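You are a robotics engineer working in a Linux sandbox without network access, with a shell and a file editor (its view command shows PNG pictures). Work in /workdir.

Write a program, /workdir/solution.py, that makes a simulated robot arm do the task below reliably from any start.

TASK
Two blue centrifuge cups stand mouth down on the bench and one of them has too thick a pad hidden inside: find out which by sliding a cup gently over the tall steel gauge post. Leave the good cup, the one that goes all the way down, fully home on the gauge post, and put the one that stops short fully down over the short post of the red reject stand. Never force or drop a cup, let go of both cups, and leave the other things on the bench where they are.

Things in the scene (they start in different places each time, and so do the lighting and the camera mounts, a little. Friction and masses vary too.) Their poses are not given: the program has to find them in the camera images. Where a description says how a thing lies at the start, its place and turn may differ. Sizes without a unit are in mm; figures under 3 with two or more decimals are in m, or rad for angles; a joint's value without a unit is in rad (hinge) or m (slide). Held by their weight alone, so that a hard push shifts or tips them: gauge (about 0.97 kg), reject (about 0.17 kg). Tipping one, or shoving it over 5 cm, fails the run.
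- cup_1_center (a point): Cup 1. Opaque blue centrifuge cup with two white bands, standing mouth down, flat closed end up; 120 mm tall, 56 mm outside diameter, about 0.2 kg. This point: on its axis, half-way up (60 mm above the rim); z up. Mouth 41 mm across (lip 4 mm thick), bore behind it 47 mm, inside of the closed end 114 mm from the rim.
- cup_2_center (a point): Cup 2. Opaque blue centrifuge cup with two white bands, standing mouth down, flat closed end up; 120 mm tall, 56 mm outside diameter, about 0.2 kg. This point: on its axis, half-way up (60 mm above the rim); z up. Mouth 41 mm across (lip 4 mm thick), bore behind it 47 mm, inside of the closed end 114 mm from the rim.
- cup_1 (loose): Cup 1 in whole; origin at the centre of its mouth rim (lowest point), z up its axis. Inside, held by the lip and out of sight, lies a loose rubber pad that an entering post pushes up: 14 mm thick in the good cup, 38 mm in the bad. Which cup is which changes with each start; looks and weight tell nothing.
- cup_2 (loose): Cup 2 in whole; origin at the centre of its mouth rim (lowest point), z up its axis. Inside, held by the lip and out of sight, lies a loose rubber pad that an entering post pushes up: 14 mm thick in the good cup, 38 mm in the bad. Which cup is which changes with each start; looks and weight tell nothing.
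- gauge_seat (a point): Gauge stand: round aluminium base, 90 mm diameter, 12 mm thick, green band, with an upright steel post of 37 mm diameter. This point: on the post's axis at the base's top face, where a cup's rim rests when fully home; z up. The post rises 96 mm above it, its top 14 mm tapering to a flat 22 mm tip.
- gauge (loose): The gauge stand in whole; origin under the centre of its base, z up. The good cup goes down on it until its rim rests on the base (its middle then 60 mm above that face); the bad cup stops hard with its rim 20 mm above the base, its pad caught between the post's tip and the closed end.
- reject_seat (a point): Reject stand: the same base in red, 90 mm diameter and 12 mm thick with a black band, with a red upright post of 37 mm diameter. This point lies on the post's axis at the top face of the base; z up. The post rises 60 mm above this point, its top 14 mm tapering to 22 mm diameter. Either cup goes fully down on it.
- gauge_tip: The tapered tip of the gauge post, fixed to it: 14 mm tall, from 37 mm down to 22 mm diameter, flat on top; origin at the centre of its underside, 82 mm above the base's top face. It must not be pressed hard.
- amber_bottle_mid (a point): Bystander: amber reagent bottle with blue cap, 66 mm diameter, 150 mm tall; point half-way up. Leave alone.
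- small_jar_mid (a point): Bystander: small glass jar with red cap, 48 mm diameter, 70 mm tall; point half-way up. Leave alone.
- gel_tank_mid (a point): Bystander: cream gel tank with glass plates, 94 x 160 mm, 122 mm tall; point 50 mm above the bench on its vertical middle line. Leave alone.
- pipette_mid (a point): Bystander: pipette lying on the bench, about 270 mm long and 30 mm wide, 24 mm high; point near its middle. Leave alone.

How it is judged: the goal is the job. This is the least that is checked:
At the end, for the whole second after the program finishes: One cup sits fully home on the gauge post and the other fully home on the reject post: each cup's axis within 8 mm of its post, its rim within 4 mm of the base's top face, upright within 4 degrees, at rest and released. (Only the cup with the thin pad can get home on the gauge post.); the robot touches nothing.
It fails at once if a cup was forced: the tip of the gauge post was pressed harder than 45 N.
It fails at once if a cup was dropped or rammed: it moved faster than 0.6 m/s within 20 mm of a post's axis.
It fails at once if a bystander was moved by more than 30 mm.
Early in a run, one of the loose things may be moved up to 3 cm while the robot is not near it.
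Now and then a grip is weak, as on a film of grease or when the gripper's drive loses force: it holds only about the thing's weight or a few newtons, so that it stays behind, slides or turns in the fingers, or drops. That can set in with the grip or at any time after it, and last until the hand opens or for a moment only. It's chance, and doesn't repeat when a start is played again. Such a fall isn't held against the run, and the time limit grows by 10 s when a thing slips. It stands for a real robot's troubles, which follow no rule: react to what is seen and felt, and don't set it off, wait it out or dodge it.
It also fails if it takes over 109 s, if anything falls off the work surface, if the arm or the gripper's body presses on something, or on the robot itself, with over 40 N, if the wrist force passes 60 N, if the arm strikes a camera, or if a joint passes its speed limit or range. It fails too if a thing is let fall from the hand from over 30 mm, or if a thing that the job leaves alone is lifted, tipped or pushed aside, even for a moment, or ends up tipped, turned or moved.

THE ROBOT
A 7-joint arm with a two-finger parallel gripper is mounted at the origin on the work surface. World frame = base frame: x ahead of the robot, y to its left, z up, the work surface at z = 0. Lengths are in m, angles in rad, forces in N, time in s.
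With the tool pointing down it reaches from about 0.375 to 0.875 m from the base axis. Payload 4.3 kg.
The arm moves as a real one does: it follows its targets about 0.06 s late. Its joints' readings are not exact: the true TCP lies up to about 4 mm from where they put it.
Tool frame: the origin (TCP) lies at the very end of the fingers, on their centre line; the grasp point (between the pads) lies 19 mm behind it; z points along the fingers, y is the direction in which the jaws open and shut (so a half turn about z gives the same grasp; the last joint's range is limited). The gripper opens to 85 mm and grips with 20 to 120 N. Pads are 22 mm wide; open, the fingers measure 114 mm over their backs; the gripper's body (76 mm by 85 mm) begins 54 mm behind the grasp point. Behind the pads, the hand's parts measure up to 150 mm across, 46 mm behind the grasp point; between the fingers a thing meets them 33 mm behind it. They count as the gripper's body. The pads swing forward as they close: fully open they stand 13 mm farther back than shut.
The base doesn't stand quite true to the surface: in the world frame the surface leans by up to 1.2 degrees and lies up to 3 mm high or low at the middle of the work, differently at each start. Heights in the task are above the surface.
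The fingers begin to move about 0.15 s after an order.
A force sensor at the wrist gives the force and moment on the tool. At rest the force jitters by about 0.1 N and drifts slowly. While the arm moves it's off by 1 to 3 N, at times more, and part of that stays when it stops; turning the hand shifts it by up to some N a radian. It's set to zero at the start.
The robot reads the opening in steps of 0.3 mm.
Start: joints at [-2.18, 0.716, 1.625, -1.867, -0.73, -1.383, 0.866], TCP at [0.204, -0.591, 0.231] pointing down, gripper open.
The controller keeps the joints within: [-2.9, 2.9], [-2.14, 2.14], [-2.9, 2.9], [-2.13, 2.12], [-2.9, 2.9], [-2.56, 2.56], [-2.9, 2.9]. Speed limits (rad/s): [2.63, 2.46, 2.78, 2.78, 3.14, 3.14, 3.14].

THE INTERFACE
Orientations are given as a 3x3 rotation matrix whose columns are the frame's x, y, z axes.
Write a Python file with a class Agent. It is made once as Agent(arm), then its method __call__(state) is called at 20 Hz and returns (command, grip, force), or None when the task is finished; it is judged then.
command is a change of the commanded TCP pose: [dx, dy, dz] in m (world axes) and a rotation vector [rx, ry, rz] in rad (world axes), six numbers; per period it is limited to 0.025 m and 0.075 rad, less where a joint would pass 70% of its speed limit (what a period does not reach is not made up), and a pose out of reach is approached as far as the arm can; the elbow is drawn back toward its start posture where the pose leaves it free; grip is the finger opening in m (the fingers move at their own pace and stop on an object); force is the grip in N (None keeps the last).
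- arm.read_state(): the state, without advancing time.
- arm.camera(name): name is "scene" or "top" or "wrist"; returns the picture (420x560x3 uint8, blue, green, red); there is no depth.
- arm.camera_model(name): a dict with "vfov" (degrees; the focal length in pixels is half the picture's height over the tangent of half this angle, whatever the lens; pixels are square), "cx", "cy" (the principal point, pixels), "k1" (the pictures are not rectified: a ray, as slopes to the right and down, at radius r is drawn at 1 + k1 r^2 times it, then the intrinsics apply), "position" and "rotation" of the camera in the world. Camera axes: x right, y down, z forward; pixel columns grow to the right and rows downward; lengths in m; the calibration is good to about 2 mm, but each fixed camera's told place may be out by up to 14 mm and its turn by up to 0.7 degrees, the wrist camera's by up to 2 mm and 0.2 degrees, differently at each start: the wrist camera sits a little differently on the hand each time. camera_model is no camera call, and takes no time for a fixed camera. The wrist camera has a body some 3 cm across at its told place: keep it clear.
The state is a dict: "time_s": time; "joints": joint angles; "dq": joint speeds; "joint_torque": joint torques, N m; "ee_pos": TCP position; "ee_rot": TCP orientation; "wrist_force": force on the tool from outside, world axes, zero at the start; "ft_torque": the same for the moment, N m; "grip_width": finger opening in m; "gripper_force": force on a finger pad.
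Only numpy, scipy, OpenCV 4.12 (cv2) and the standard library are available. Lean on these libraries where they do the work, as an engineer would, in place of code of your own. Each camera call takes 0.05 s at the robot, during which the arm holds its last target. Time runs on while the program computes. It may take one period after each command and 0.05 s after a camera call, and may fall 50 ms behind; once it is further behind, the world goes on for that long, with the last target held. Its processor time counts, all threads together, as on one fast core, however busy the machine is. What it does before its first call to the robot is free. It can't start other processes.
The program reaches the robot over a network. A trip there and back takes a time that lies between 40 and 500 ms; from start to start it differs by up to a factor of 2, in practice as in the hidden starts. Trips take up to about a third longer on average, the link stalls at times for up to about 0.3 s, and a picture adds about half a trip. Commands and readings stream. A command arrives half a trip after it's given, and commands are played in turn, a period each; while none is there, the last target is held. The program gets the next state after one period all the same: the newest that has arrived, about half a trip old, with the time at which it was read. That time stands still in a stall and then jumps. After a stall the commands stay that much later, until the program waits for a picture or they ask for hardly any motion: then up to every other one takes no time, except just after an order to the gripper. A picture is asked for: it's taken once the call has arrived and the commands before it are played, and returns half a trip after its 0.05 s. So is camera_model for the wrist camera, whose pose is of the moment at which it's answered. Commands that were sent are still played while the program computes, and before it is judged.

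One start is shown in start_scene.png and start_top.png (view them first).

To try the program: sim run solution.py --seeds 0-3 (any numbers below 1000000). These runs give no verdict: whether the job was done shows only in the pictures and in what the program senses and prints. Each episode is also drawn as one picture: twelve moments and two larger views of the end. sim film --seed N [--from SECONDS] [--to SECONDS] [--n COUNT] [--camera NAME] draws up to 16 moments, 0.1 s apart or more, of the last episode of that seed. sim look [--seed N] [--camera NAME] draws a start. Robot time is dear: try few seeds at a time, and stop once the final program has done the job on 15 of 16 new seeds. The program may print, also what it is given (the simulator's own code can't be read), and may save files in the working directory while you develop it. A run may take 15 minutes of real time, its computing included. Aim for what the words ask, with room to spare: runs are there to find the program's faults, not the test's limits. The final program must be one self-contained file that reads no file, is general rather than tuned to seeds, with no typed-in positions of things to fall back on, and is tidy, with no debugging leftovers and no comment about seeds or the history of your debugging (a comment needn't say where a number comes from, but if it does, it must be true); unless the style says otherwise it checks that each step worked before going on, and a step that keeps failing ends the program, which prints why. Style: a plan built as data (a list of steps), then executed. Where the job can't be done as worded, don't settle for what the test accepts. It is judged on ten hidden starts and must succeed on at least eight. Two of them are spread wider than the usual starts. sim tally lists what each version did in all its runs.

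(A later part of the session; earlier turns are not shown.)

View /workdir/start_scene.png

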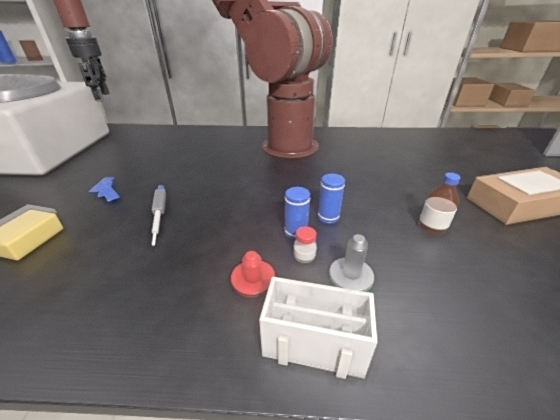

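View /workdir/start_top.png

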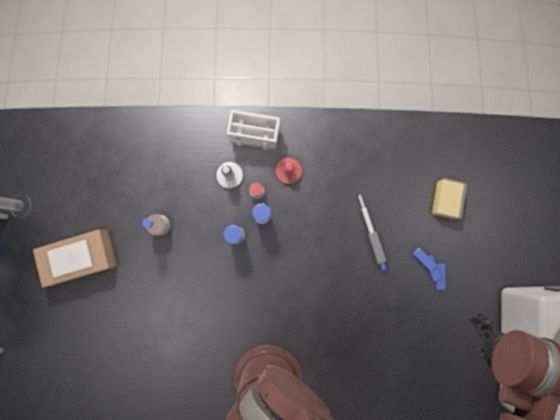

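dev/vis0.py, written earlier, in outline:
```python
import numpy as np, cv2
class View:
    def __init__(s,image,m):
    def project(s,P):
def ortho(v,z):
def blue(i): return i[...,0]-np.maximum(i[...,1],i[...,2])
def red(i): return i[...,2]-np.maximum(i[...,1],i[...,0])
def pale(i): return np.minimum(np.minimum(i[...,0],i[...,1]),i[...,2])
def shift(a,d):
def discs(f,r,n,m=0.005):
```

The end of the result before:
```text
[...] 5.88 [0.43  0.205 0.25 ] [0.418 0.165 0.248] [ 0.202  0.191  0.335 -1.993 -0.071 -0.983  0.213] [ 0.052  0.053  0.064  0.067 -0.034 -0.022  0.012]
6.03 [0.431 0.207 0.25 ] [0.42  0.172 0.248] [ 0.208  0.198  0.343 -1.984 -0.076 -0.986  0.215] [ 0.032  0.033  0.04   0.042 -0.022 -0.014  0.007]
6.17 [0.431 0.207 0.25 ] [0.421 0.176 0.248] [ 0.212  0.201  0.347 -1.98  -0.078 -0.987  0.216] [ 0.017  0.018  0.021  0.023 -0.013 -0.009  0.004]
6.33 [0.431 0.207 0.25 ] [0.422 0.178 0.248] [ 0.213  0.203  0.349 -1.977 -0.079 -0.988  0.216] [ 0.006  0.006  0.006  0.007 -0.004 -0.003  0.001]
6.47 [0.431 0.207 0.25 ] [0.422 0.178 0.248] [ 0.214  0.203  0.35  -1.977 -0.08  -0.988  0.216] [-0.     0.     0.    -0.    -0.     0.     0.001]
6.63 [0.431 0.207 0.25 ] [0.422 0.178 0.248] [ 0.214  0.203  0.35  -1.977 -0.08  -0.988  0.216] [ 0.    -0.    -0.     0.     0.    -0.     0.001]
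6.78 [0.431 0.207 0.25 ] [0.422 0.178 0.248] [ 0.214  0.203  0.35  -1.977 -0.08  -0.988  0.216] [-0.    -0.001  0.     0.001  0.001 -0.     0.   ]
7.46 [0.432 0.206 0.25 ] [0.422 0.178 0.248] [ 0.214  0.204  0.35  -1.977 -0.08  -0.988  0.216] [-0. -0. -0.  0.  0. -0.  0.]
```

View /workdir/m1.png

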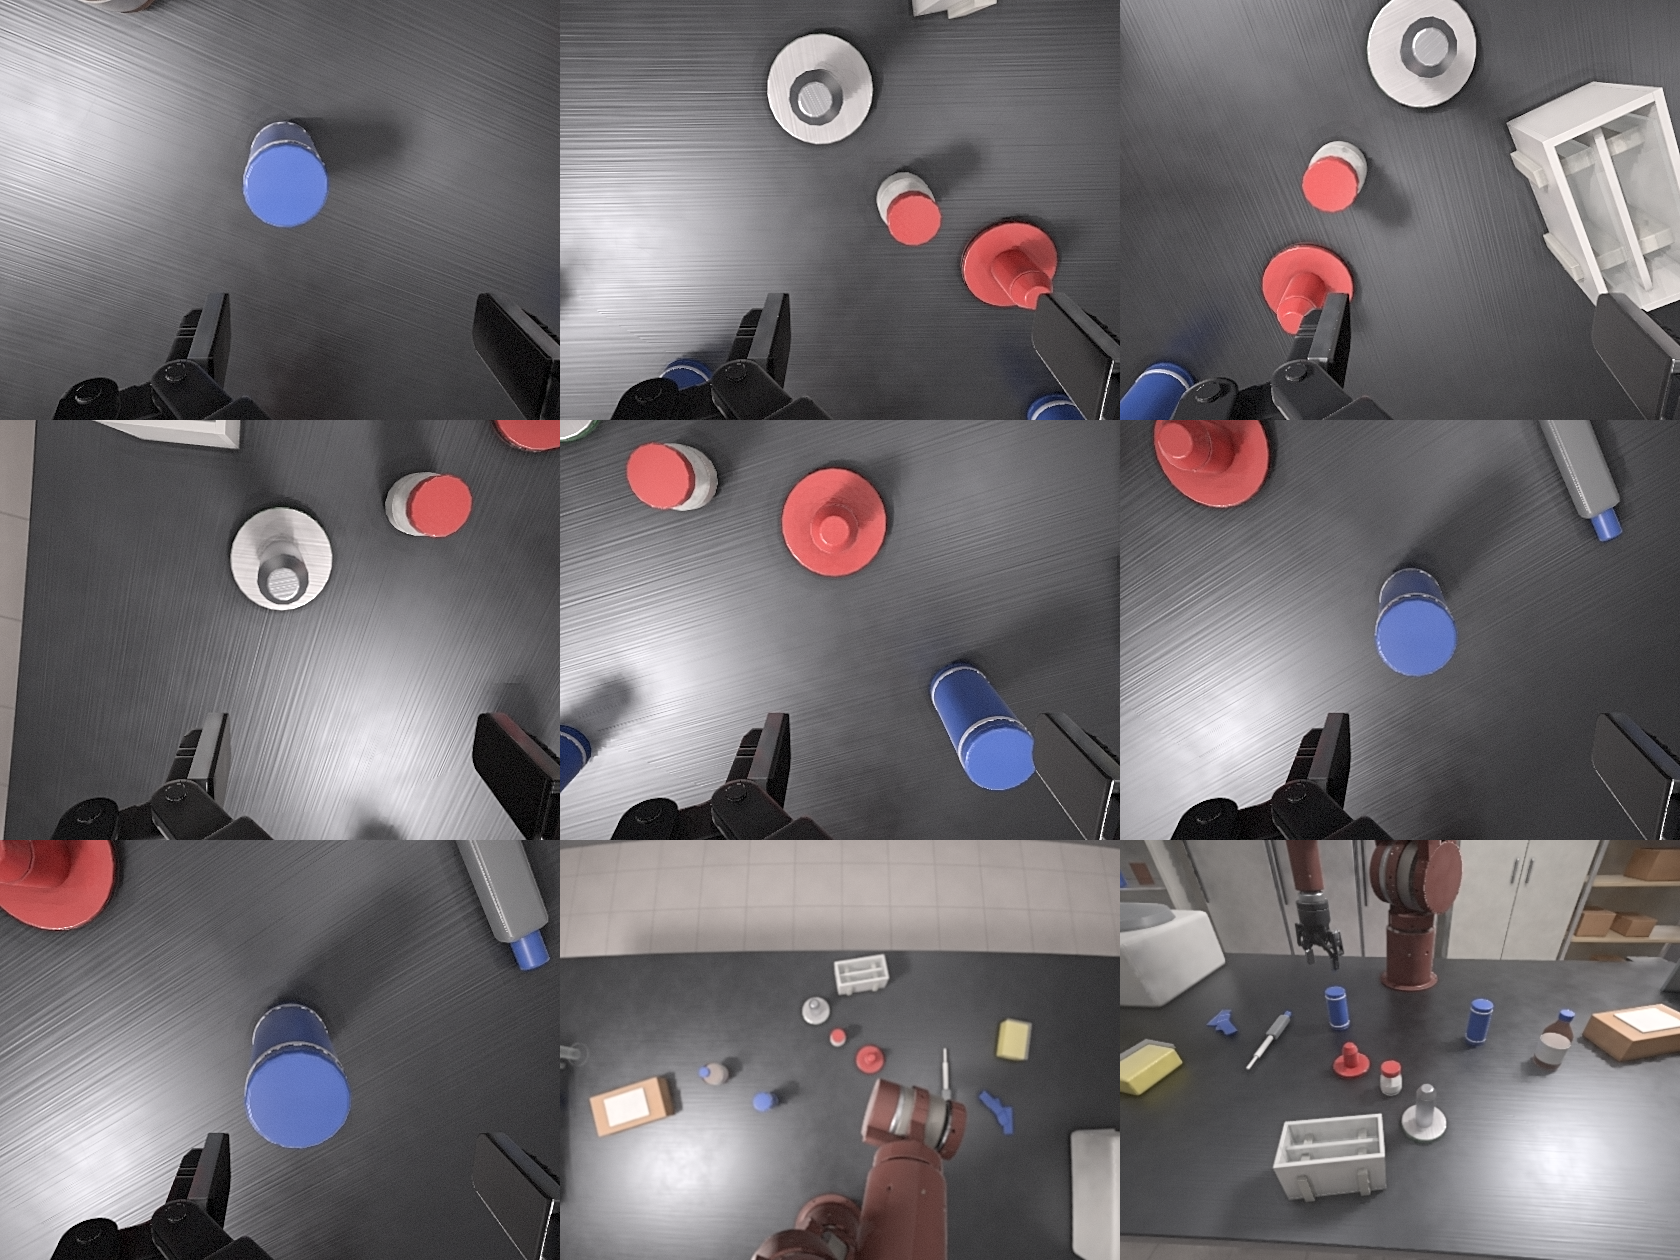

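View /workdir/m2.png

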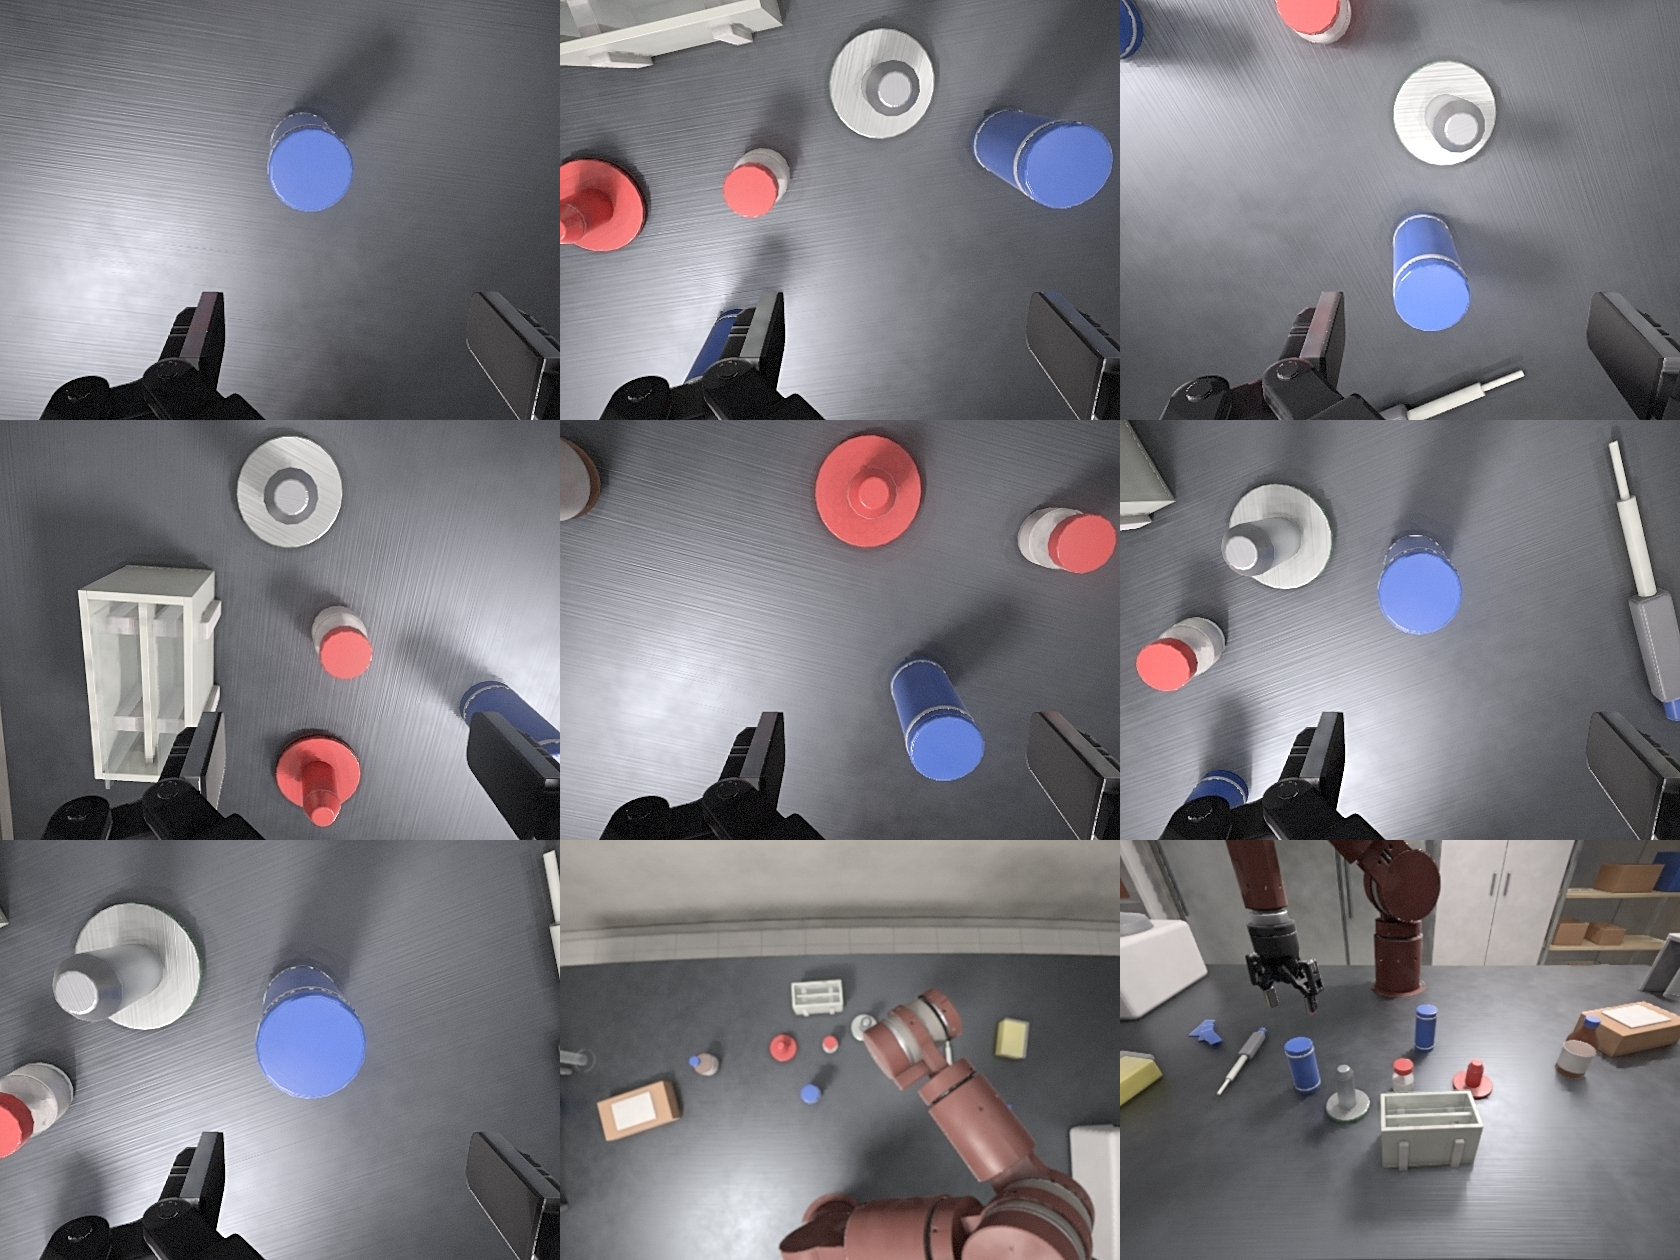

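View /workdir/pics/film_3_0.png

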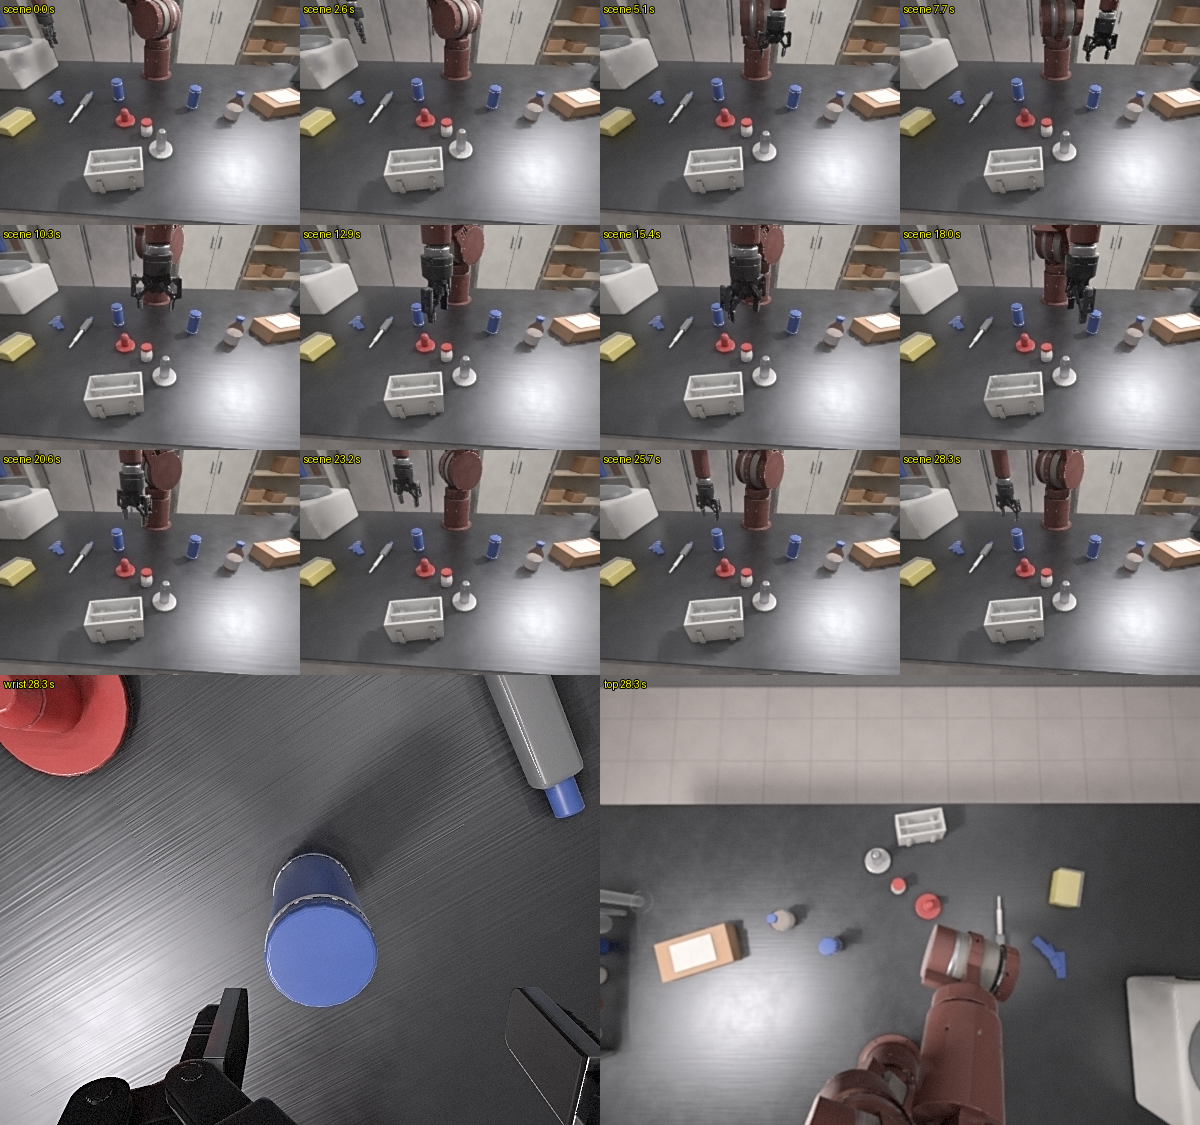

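```bash
cd /workdir; python3 -c "
import matplotlib; print(matplotlib.__version__)"; python3 -c "
import cv2,numpy as np,pickle
np.set_printoptions(precision=1,suppress=True,linewidth=200)
log,sh=pickle.load(open(f'dev/data1.pkl','rb'))
off=np.array([9,23,2.2])
P=np.array([p for s,p in log])
for k in range(100,300,2):
    st=log[k][0]; print(k,round(st['time_s'],2),(P[k]-P[k-1])*20000,(P[k-5]-st['ee_pos'])*1000-off,st['wrist_force'])
log0,sh0=pickle.load(open(f'dev/data0.pkl','rb'))
def z(s,x,y): return cv2.resize(s[1][y:y+160,x:x+160],None,fx=4,fy=4,interpolation=cv2.INTER_CUBIC)
cv2.imwrite('m1.png',np.vstack([np.hstack([z(sh0[8],220,155),z(sh0[5],200,60),z(sh0[6],195,25)]),np.hstack([z(sh[6],290,220),z(sh[8],50,50),z(sh[6],230,0)])]))
"
```

View /workdir/m1.png

```text
100 5.47 [0. 0. 0.] [ 0.1  0.2 -0.1] [-0.   0.6  0.2]
102 5.57 [0. 0. 0.] [ 0.1  0.3 -0.2] [0.3 0.7 0.4]
104 5.67 [0. 0. 0.] [ 0.1  0.3 -0.2] [-0.2  0.4  0.2]
106 5.78 [0. 0. 0.] [ 0.1  0.4 -0.2] [-0.2  0.7  0.2]
108 5.88 [0. 0. 0.] [ 0.1  0.3 -0.2] [-0.1  0.3  0.1]
110 5.97 [0. 0. 0.] [ 0.1  0.4 -0.2] [-0.   0.5  0.2]
112 6.46 [ 8.9 -7.8  0. ] [ 0.2 -0.2  0. ] [-0.4  0.6  0.2]
114 6.56 [ 40.5 -35.8   0. ] [ 0.2 -0.3  0.1] [0.2 0.2 0.1]
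116 6.65 [ 84.7 -74.9   0. ] [ 0.2 -0.4  0.1] [-0.2  0.6  0. ]
118 6.76 [ 131.8 -116.4    0. ] [ 0.1 -1.7 -0.3] [-0.3  0.7  0.3]
120 6.85 [ 173.9 -153.6    0. ] [ 0.4 -3.9 -0.6] [-0.5  1.7 -0.4]
122 6.95 [ 205.2 -181.3    0. ] [-0.5 -3.6 -0.9] [-1.4  1.7  0.3]
124 7.05 [ 221.8 -196.    -0. ] [-1.4 -0.8 -0.6] [ 0.6  0.7 -0.5]
126 7.15 [ 221.8 -196.    -0. ] [-1.7  1.  -0.1] [-0.3  2.1  0.1]
128 7.26 [ 205.2 -181.3    0. ] [-3.7  4.1  0.5] [ 0.1  0.2 -0.3]
130 7.35 [ 173.9 -153.6    0. ] [-1.7  4.8  0.9] [-1.  -0.5  0.2]
132 7.46 [ 131.8 -116.4    0. ] [-3.7  6.8  1.3] [ 1.3 -0.3  1.2]
134 7.56 [ 84.7 -74.9   0. ] [-2.8  4.7  1.7] [ 0.2  0.1 -0.2]
136 7.66 [ 40.5 -35.8   0. ] [-2.   4.6  1.8] [-0.4 -0.5  0.3]
138 7.75 [ 8.9 -7.8  0. ] [-1.5  4.3  1.9] [ 0.5 -1.   0.9]
140 7.85 [0. 0. 0.] [-2.1  4.4  2.2] [ 0.2  0.6 -0.1]
142 7.95 [0. 0. 0.] [-2.8  4.   1.7] [ 0.7  0.1 -0.1]
144 8.06 [0. 0. 0.] [-5.5  3.7 -0.2] [0.1 0.9 0.6]
146 8.16 [0. 0. 0.] [-5.2  3.1  0.2] [0.7 0.9 0. ]
148 8.26 [0. 0. 0.] [-4.3  2.9  0.7] [ 0.   0.5 -0.1]
150 8.35 [0. 0. 0.] [-4.3  2.9  0.4] [0.1 0.5 0. ]
152 8.84 [ 0.5 -0.8  0. ] [0.2 3.1 0.1] [0.2 0.1 0.3]
154 8.93 [ 2.4 -3.9  0. ] [ 0.3  2.9 -0.3] [-0.2  0.4 -0.1]
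156 9.03 [ 5.3 -8.8  0. ] [-0.1  1.4 -0.6] [ 0.4 -0.1 -0.6]
158 9.14 [  8.9 -14.7   0. ] [-0.9 -1.5 -2.1] [0.3 0.7 0.4]
160 9.24 [ 12.7 -21.1   0. ] [-1.2 -3.1 -2.6] [0.3 1.2 0.2]
162 9.34 [ 16.6 -27.5   0. ] [-0.6 -1.8 -1.8] [-0.1  0.5  0.1]
164 9.44 [ 20.2 -33.5   0. ] [-0.   0.5 -1. ] [-0.   0.3  0.3]
166 9.53 [ 23.4 -38.7   0. ] [ 0.2  0.8 -0.8] [-0.4  0.7 -0.1]
168 9.64 [ 25.9 -42.9   0. ] [-0.2  0.4 -1. ] [ 0.1  0.4 -0.2]
170 9.74 [ 27.7 -45.8   0. ] [-0.2  0.3 -1.1] [0.4 0.5 0.7]
172 9.83 [ 28.5 -47.3   0. ] [-0.   0.2 -1.2] [0.5 0.5 0.2]
174 9.93 [ 28.5 -47.3   0. ] [ 0.2  0.3 -1. ] [ 0.5  0.9 -0.2]
176 10.03 [ 27.7 -45.8   0. ] [ 0.8  0.3 -0.5] [0.5 0.5 0. ]
178 10.14 [ 25.9 -42.9   0. ] [1.7 0.5 0.3] [0.9 0.1 0.6]
180 10.23 [ 23.4 -38.7   0. ] [ 3.  -0.   1.3] [0.1 0.6 1. ]
182 10.33 [ 20.2 -33.5   0. ] [ 3.9 -0.2  2. ] [ 0.4  0.4 -0.3]
184 10.44 [ 16.6 -27.5   0. ] [3.5 0.1 2. ] [0.2 0.7 0.9]
186 10.53 [ 12.7 -21.1   0. ] [ 3.4 -0.2  1.9] [-0.   0.6 -0.6]
188 10.64 [  8.9 -14.7   0. ] [3.2 0.1 2. ] [-0.   0.3 -0.2]
190 10.74 [ 5.3 -8.8  0. ] [ 3.2 -0.1  2.1] [ 0.3  0.7 -0. ]
192 10.83 [ 2.4 -3.9  0. ] [ 3.3 -0.2  2.1] [-0.2  1.2 -0. ]
194 10.93 [ 0.5 -0.8  0. ] [ 3.1 -0.2  2. ] [-0.2  0.7 -0.1]
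196 11.04 [0. 0. 0.] [1.9 0.  1.1] [-0.2  0.6  0. ]
198 11.14 [0. 0. 0.] [0.9 0.2 0.3] [ 0.2  0.8 -0.3]
200 11.24 [0. 0. 0.] [ 0.5  0.1 -0.1] [-0.2  0.8 -0.3]
202 11.33 [0. 0. 0.] [ 0.4 -0.  -0.2] [-0.1  0.7 -0.1]
204 11.43 [0. 0. 0.] [ 0.2 -0.1 -0.3] [-0.3  0.7 -0.2]
206 11.53 [0. 0. 0.] [ 0.1 -0.  -0.2] [ 0.2  0.4 -0.1]
208 12.03 [0.  0.2 0. ] [-0.1  0.1 -0.2] [ 0.1  0.3 -0.2]
210 12.12 [0.1 1.  0. ] [-0.1  0.1 -0.2] [ 0.2  0.3 -0.3]
212 12.22 [0.3 2.4 0. ] [-0.1  0.1 -0.2] [-0.   0.3  0. ]
214 12.32 [0.5 4.2 0. ] [-0.1  0.1 -0.4] [-0.1  0.4  0. ]
216 12.43 [0.7 6.5 0. ] [-0.3  0.  -0.5] [-0.1  0.5  0.3]
218 12.53 [1. 9. 0.] [-0.3  0.2 -0.4] [-0.2  0.6  0.4]
220 12.62 [ 1.3 11.8  0. ] [-0.2  0.7 -0.4] [-0.1  1.   0.3]
222 12.72 [ 1.6 14.7  0. ] [-0.1  1.5 -0.4] [-0.3  0.7  0.4]
224 12.82 [ 1.9 17.7  0. ] [0.9 3.2 0.4] [0.  0.7 0.2]
226 12.92 [ 2.2 20.8  0. ] [1.8 3.1 1.2] [0.2 0.7 0.3]
228 13.02 [ 2.6 23.8  0. ] [2.1 2.6 1.4] [-0.2  0.1  0.1]
230 13.12 [ 2.9 26.8  0. ] [1.9 2.1 1. ] [0.3 1.1 0.4]
232 13.22 [ 3.2 29.7  0. ] [1.8 2.2 0.9] [0.7 0.4 0.7]
234 13.32 [ 3.5 32.4  0. ] [1.8 2.  1. ] [ 0.6  1.1 -0.3]
236 13.43 [ 3.7 34.9  0. ] [1.9 2.1 1. ] [ 0.4  0.4 -0.5]
238 13.53 [ 4.  37.1  0. ] [1.9 2.1 1. ] [ 0.3  0.5 -0.7]
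240 13.62 [ 4.2 39.1  0. ] [1.9 2.4 1. ] [-0.3  0.4 -0.3]
242 13.72 [ 4.4 40.8  0. ] [1.9 2.  0.9] [ 0.1  0.6 -0.6]
244 13.82 [ 4.5 42.2  0. ] [1.9 2.  1. ] [ 0.7  0.7 -0.9]
246 13.93 [ 4.6 43.3  0. ] [1.9 2.  1. ] [ 0.1  0.8 -0.2]
248 14.03 [ 4.7 44.   0. ] [1.9 2.  1. ] [ 0.1  0.1 -0.4]
250 14.12 [ 4.8 44.4  0. ] [1.9 2.  1. ] [0.4 0.7 0. ]
252 14.22 [ 4.8 44.4  0. ] [1.9 2.  1. ] [-0.   0.4  1. ]
254 14.32 [ 4.7 44.   0. ] [2.  2.3 1. ] [0.  0.6 0.1]
256 14.42 [ 4.6 43.3  0. ] [2.  2.3 1. ] [-0.   0.4 -0.6]
258 14.52 [ 4.5 42.2  0. ] [2.  2.3 1. ] [-0.2  1.  -0. ]
260 14.62 [ 4.4 40.8  0. ] [2.  2.3 1. ] [ 0.2  0.7 -0.2]
262 14.72 [ 4.2 39.1  0. ] [1.9 1.8 1. ] [0.1 0.2 0.1]
264 14.82 [ 4.  37.1  0. ] [2.  2.2 1.1] [ 0.2  0.  -0.2]
266 14.93 [ 3.7 34.9  0. ] [2.  1.9 1.1] [ 0.1 -0.1  0.1]
268 15.02 [ 3.5 32.4  0. ] [2.  2.2 1.1] [ 0.1 -0.7  0.2]
270 15.12 [ 3.2 29.7  0. ] [1.9 1.9 1.1] [-0.  -0.   0.3]
272 15.22 [ 2.9 26.8  0. ] [1.9 1.9 1.1] [ 0.1  0.2 -0.7]
274 15.32 [ 2.6 23.8  0. ] [1.9 1.9 1.1] [ 0.4 -0.1 -0.5]
276 15.42 [ 2.2 20.8  0. ] [1.8 2.1 1. ] [ 0.6 -0.2  0.5]
278 15.53 [ 1.9 17.7  0. ] [1.5 2.  0.8] [-0.2  0.6 -0. ]
280 15.62 [ 1.6 14.7  0. ] [1.4 2.8 0.8] [-0.3  0.1 -0.3]
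282 15.72 [ 1.3 11.8  0. ] [1.5 4.2 0.7] [-0.1 -0.  -0.3]
284 15.82 [1. 9. 0.] [ 1.   3.7 -0. ] [-0.   0.3 -0.6]
286 15.93 [0.7 6.5 0. ] [-0.   1.3 -1.4] [-0.   0.5 -0.1]
288 16.02 [0.5 4.2 0. ] [-1.9 -0.8 -2.9] [-0.2  0.2  0.4]
290 16.12 [0.3 2.4 0. ] [-2.8 -1.7 -2.9] [ 0.1 -0.  -0. ]
292 16.23 [0.1 1.  0. ] [-1.6 -1.4 -1.6] [-0.4  0.3  0.1]
294 16.32 [0.  0.2 0. ] [-0.3 -0.7 -0.4] [ 0.2  0.4 -0. ]
296 16.43 [0. 0. 0.] [-0.1 -0.1 -0. ] [ 0.2 -0.3 -0.1]
298 16.52 [0. 0. 0.] [-0.2  0.3 -0.1] [ 0.   0.1 -0.3]
Traceback (most recent call last):
  File "<string>", line 2, in <module>
    import matplotlib; print(matplotlib.__version__)
    ^^^^^^^^^^^^^^^^^
ModuleNotFoundError: No module named 'matplotlib'
```

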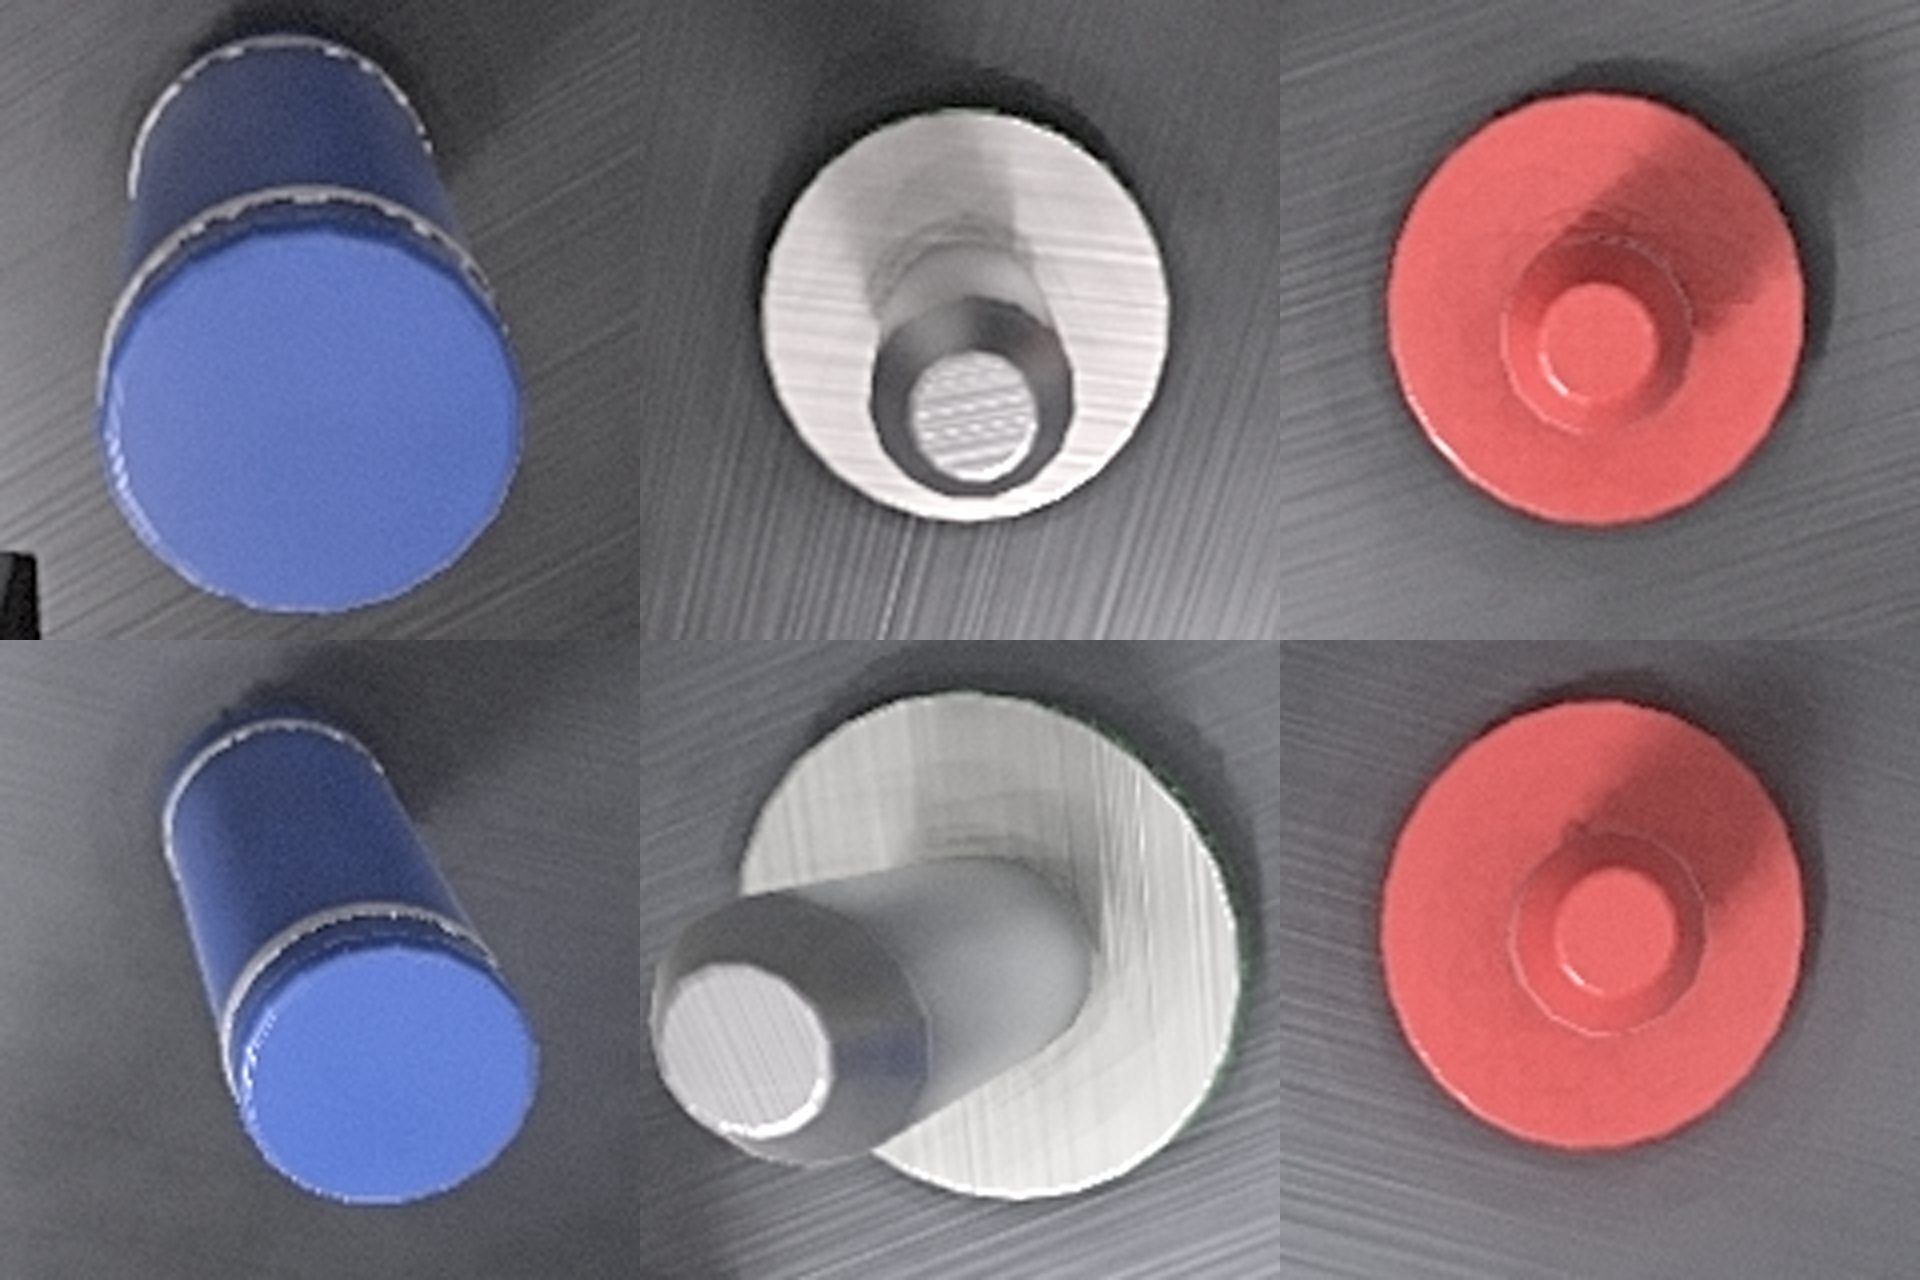

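```bash
cd /workdir; cat > dev/vis1.py <<'E'
from vis0 import *
from scipy.spatial.transform import Rotation as Rot
from scipy.ndimage import gaussian_filter1d
UP=np.array([0,0,1.])
def unit(v): return v/np.linalg.norm(v,axis=-1,keepdims=True)
def frame(axis):
    u=unit(np.cross(axis,UP if abs(axis[2])<0.7 else [1.,0,0])); return np.array([u,np.cross(axis,u),axis])
def ring(r,h,A):
    n=np.c_[np.cos(A),np.sin(A),0*A]
    return r*n+[0,0,h],np.c_[-n[:,1],n[:,0],0*A],n
def cup_outline(eye,r=0.028):
    A=np.linspace(0,2*np.pi,64,endpoint=False); P=[];T=[];O=[]
    for h,side in((0.12,1),(0,-1)):
        p,t,n=ring(r,h,A)
        k=np.ones(len(A),bool) if side*(eye[2]-h)>0 else ((eye-p)*n).sum(1)>0.005
        P.append(p[k]);T.append(t[k]);O.append(n[k] if side*(eye[2]-h)>0 else 0*n[k]+[0,0,side])
    d=np.hypot(*eye[:2])
    if d>1.2*r:
        for a in np.arctan2(eye[1],eye[0])+np.array([-1,1])*np.arccos(r/d):
            H=np.linspace(0.022,0.098,14); n=np.array([np.cos(a),np.sin(a),0])
            P.append(r*n+np.outer(H,UP));T.append(np.tile(UP,(14,1)));O.append(np.tile(n,(14,1)))
    return np.vstack(P),np.vstack(T),np.vstack(O)
def stand_outline(h):
    def f(eye):
        a=ring(0.045,0,np.linspace(0,2*np.pi,64,endpoint=False)); b=ring(0.011,h,np.linspace(0,2*np.pi,24,endpoint=False))
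        return tuple(np.vstack(x) for x in zip(a,b))
    return f
def fit(v,feat,outline,origin,axis,reach=(10,5,3,2),tilt_sd=0.02,dbg=None):
    axis0=axis
    for w in reach:
        F=frame(axis); P,T,O=outline(F@(v.pos-origin)); P=P@F;T=T@F;O=O@F
        uv=v.project(origin+P); t=unit(v.project(origin+P+1e-4*T)-uv); n=np.c_[t[:,1],-t[:,0]]
        n*=np.sign(((v.project(origin+P+1e-4*O)-uv)*n).sum(1))[:,None]
        S=np.arange(-w-2,w+2.1,0.25)
        g=uv[:,None]+S[None,:,None]*n[:,None]
        prof=sum(cv2.remap(feat,(g+k*t[:,None]).astype(np.float32),None,cv2.INTER_LINEAR,borderMode=cv2.BORDER_REPLICATE) for k in(-1.5,0,1.5))/3
        drop=-gaussian_filter1d(prof,3,axis=1,order=1)[:,8:-8]*4; S=S[8:-8]
        k=drop.argmax(1); st=drop.max(1); off=S[k]
        ins=((uv>3)&(uv<[556,416])).all(1)
        ok=ins&(st>3)&(k>0)&(k<len(S)-1)
        J=np.stack([((v.project(origin+P+1e-4*d)-uv)*n).sum(1)/1e-4 for d in(*np.eye(3),np.cross(F[0],P),np.cross(F[1],P))],1)
        x=np.zeros(5); back=np.cross(axis,axis0)
        prior=np.diag([1/0.03]*3+[1/tilt_sd]*2); goal=prior@np.r_[0,0,0,F[0]@back,F[1]@back]
        for sc in (w,w/2,w/3,w/4,w/4):
            W=ok/np.sqrt(1+((off-J@x)/max(sc,0.6))**2)**2
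            x=np.linalg.lstsq(np.vstack([J*W[:,None],prior]),np.r_[off*W,goal],rcond=None)[0]
        origin=origin+x[:3]; axis=Rot.from_rotvec(x[3]*F[0]+x[4]*F[1]).apply(axis)
    res=off-J@x; good=ok&(abs(res)<1.2)
    if dbg is not None:
        c=uv.mean(0).astype(int); Z=3; im=cv2.resize(v.image,None,fx=Z,fy=Z,interpolation=cv2.INTER_CUBIC)
        for p,q,gd in zip(uv+(J@x)[:,None]*n,uv+off[:,None]*n,good):
            cv2.circle(im,tuple(((p+.5)*Z).astype(int).tolist()),2,(0,255,0) if gd else (0,255,255),-1)
        im=cv2.copyMakeBorder(im,300,300,300,300,0); x0,y0=np.clip(c*Z+300,250,[1900,1500]); dbg.append(im[y0-250:y0+250,x0-250:x0+250])
    return origin,axis,good.mean(),res[good].std()
def near(v,feature,r,z,xy,span=0.06,cell=0.0015):
    g=np.arange(-span-r-0.01,span+r+0.01,cell); X,Y=np.meshgrid(xy[0]+g,xy[1]+g,indexing='ij')
    uv=v.project(np.dstack([X,Y,np.full_like(X,z)])).astype(np.float32)
    f=cv2.remap(feature,uv,None,cv2.INTER_LINEAR,borderMode=cv2.BORDER_REPLICATE)
    f=cv2.GaussianBlur(f,(0,0),1)
    def sh(d): return cv2.warpAffine(f,np.float32([[1,0,d[1]/cell],[0,1,d[0]/cell]]),f.shape[::-1],flags=cv2.INTER_LINEAR|cv2.WARP_INVERSE_MAP,borderMode=cv2.BORDER_REPLICATE)
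    A=np.arange(16)*np.pi/8
    st=np.stack([sh((r-.003)*d)-sh((r+.003)*d) for d in np.c_[np.cos(A),np.sin(A)]])
    sc=np.sqrt(np.maximum(st,0)).mean(0); sc[np.hypot(X-xy[0],Y-xy[1])>span]=0
    k=np.unravel_index(sc.argmax(),sc.shape); return np.array([X[k],Y[k],z])
E
cat > dev/t1.py <<'E'
from vis1 import *
import pickle,time
np.set_printoptions(precision=2,suppress=True,linewidth=200)
dbg=[]
for k in (0,1):
    log,sh=pickle.load(open(f'data{k}.pkl','rb')); c=coarse(View(*sh[0][1:3]))
    for tag,im,m,st in sh[2:9]:
        v=View(im,m); I=im.astype(np.float32); t=time.time()
        if 'cup' in tag:
            f=blue(I); o=near(v,f,.028,.12,c['cup'][int(tag[3])])-.12*UP; r=fit(v,f,cup_outline,o,UP,dbg=dbg); r=(r[0]+.12*r[1],)+r[1:]
        elif tag=='gauge':
            f=pale(I); o=near(v,f,.045,.012,c['gauge'][0]); r=fit(v,f,stand_outline(.096),o,UP,dbg=dbg)
        else:
            f=I[...,2].copy(); o=near(v,red(I),.045,.012,c['reject'][0]); r=fit(v,f,stand_outline(.06),o,UP,dbg=dbg)
        print(k,tag,o*1000,r[0]*1000,np.degrees(r[1][:2]),round(r[2],2),round(r[3],2),round(time.time()-t,3))
cv2.imwrite('../m1.png',np.vstack([np.hstack(dbg[i:i+4]) for i in (0,3,7,10)]))
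E
cd dev; python3 t1.py
```

View /workdir/m1.png

```text
0 cup0 [418.5 199.    0. ] [418.9  199.92 121.18] [0.76 0.09] 0.76 0.34 0.085
0 gauge [724.  41.  12.] [723.77  41.54  13.06] [ 0.14 -0.27] 0.99 0.31 0.069
0 gauge [727.   42.5  12. ] [726.55  43.06  14.83] [ 0.01 -0.25] 0.85 0.28 0.073
0 gauge [728.5  50.   12. ] [728.9   48.72  15.2 ] [-0.18 -0.39] 0.95 0.29 0.072
0 reject [ 559.  -134.5   12. ] [ 558.53 -134.04   11.85] [ 0.07 -0.6 ] 1.0 0.21 0.077
0 cup1 [ 363.  -207.5    0. ] [ 361.96 -207.07  114.73] [ 1.69 -1.2 ] 0.8 0.38 0.072
0 cup1 [ 366.  -207.5    0. ] [ 364.89 -207.    116.35] [ 1.62 -1.38] 0.75 0.52 0.072
1 cup0 [448.5  71.5   0. ] [447.74  70.93 115.67] [1.62 0.77] 0.81 0.29 0.062
1 gauge [ 668.5 -112.    12. ] [ 669.12 -112.79    7.05] [1.   0.51] 0.98 0.3 0.067
1 gauge [ 671.5 -116.5   12. ] [ 672.09 -116.68    6.92] [0.87 0.52] 0.99 0.36 0.074
1 gauge [ 677.5 -112.    12. ] [ 677.83 -111.76    7.32] [0.68 0.25] 0.97 0.28 0.069
1 reject [608.5 168.5  12. ] [608.83 167.93   8.35] [0.78 0.31] 1.0 0.17 0.049
1 cup1 [ 609.  -213.5    0. ] [ 607.89 -213.49  113.86] [1.76 0.2 ] 0.79 0.37 0.048
1 cup1 [ 609.  -213.5    0. ] [ 608.18 -212.77  115.56] [2.15 0.04] 0.75 0.39 0.059
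```

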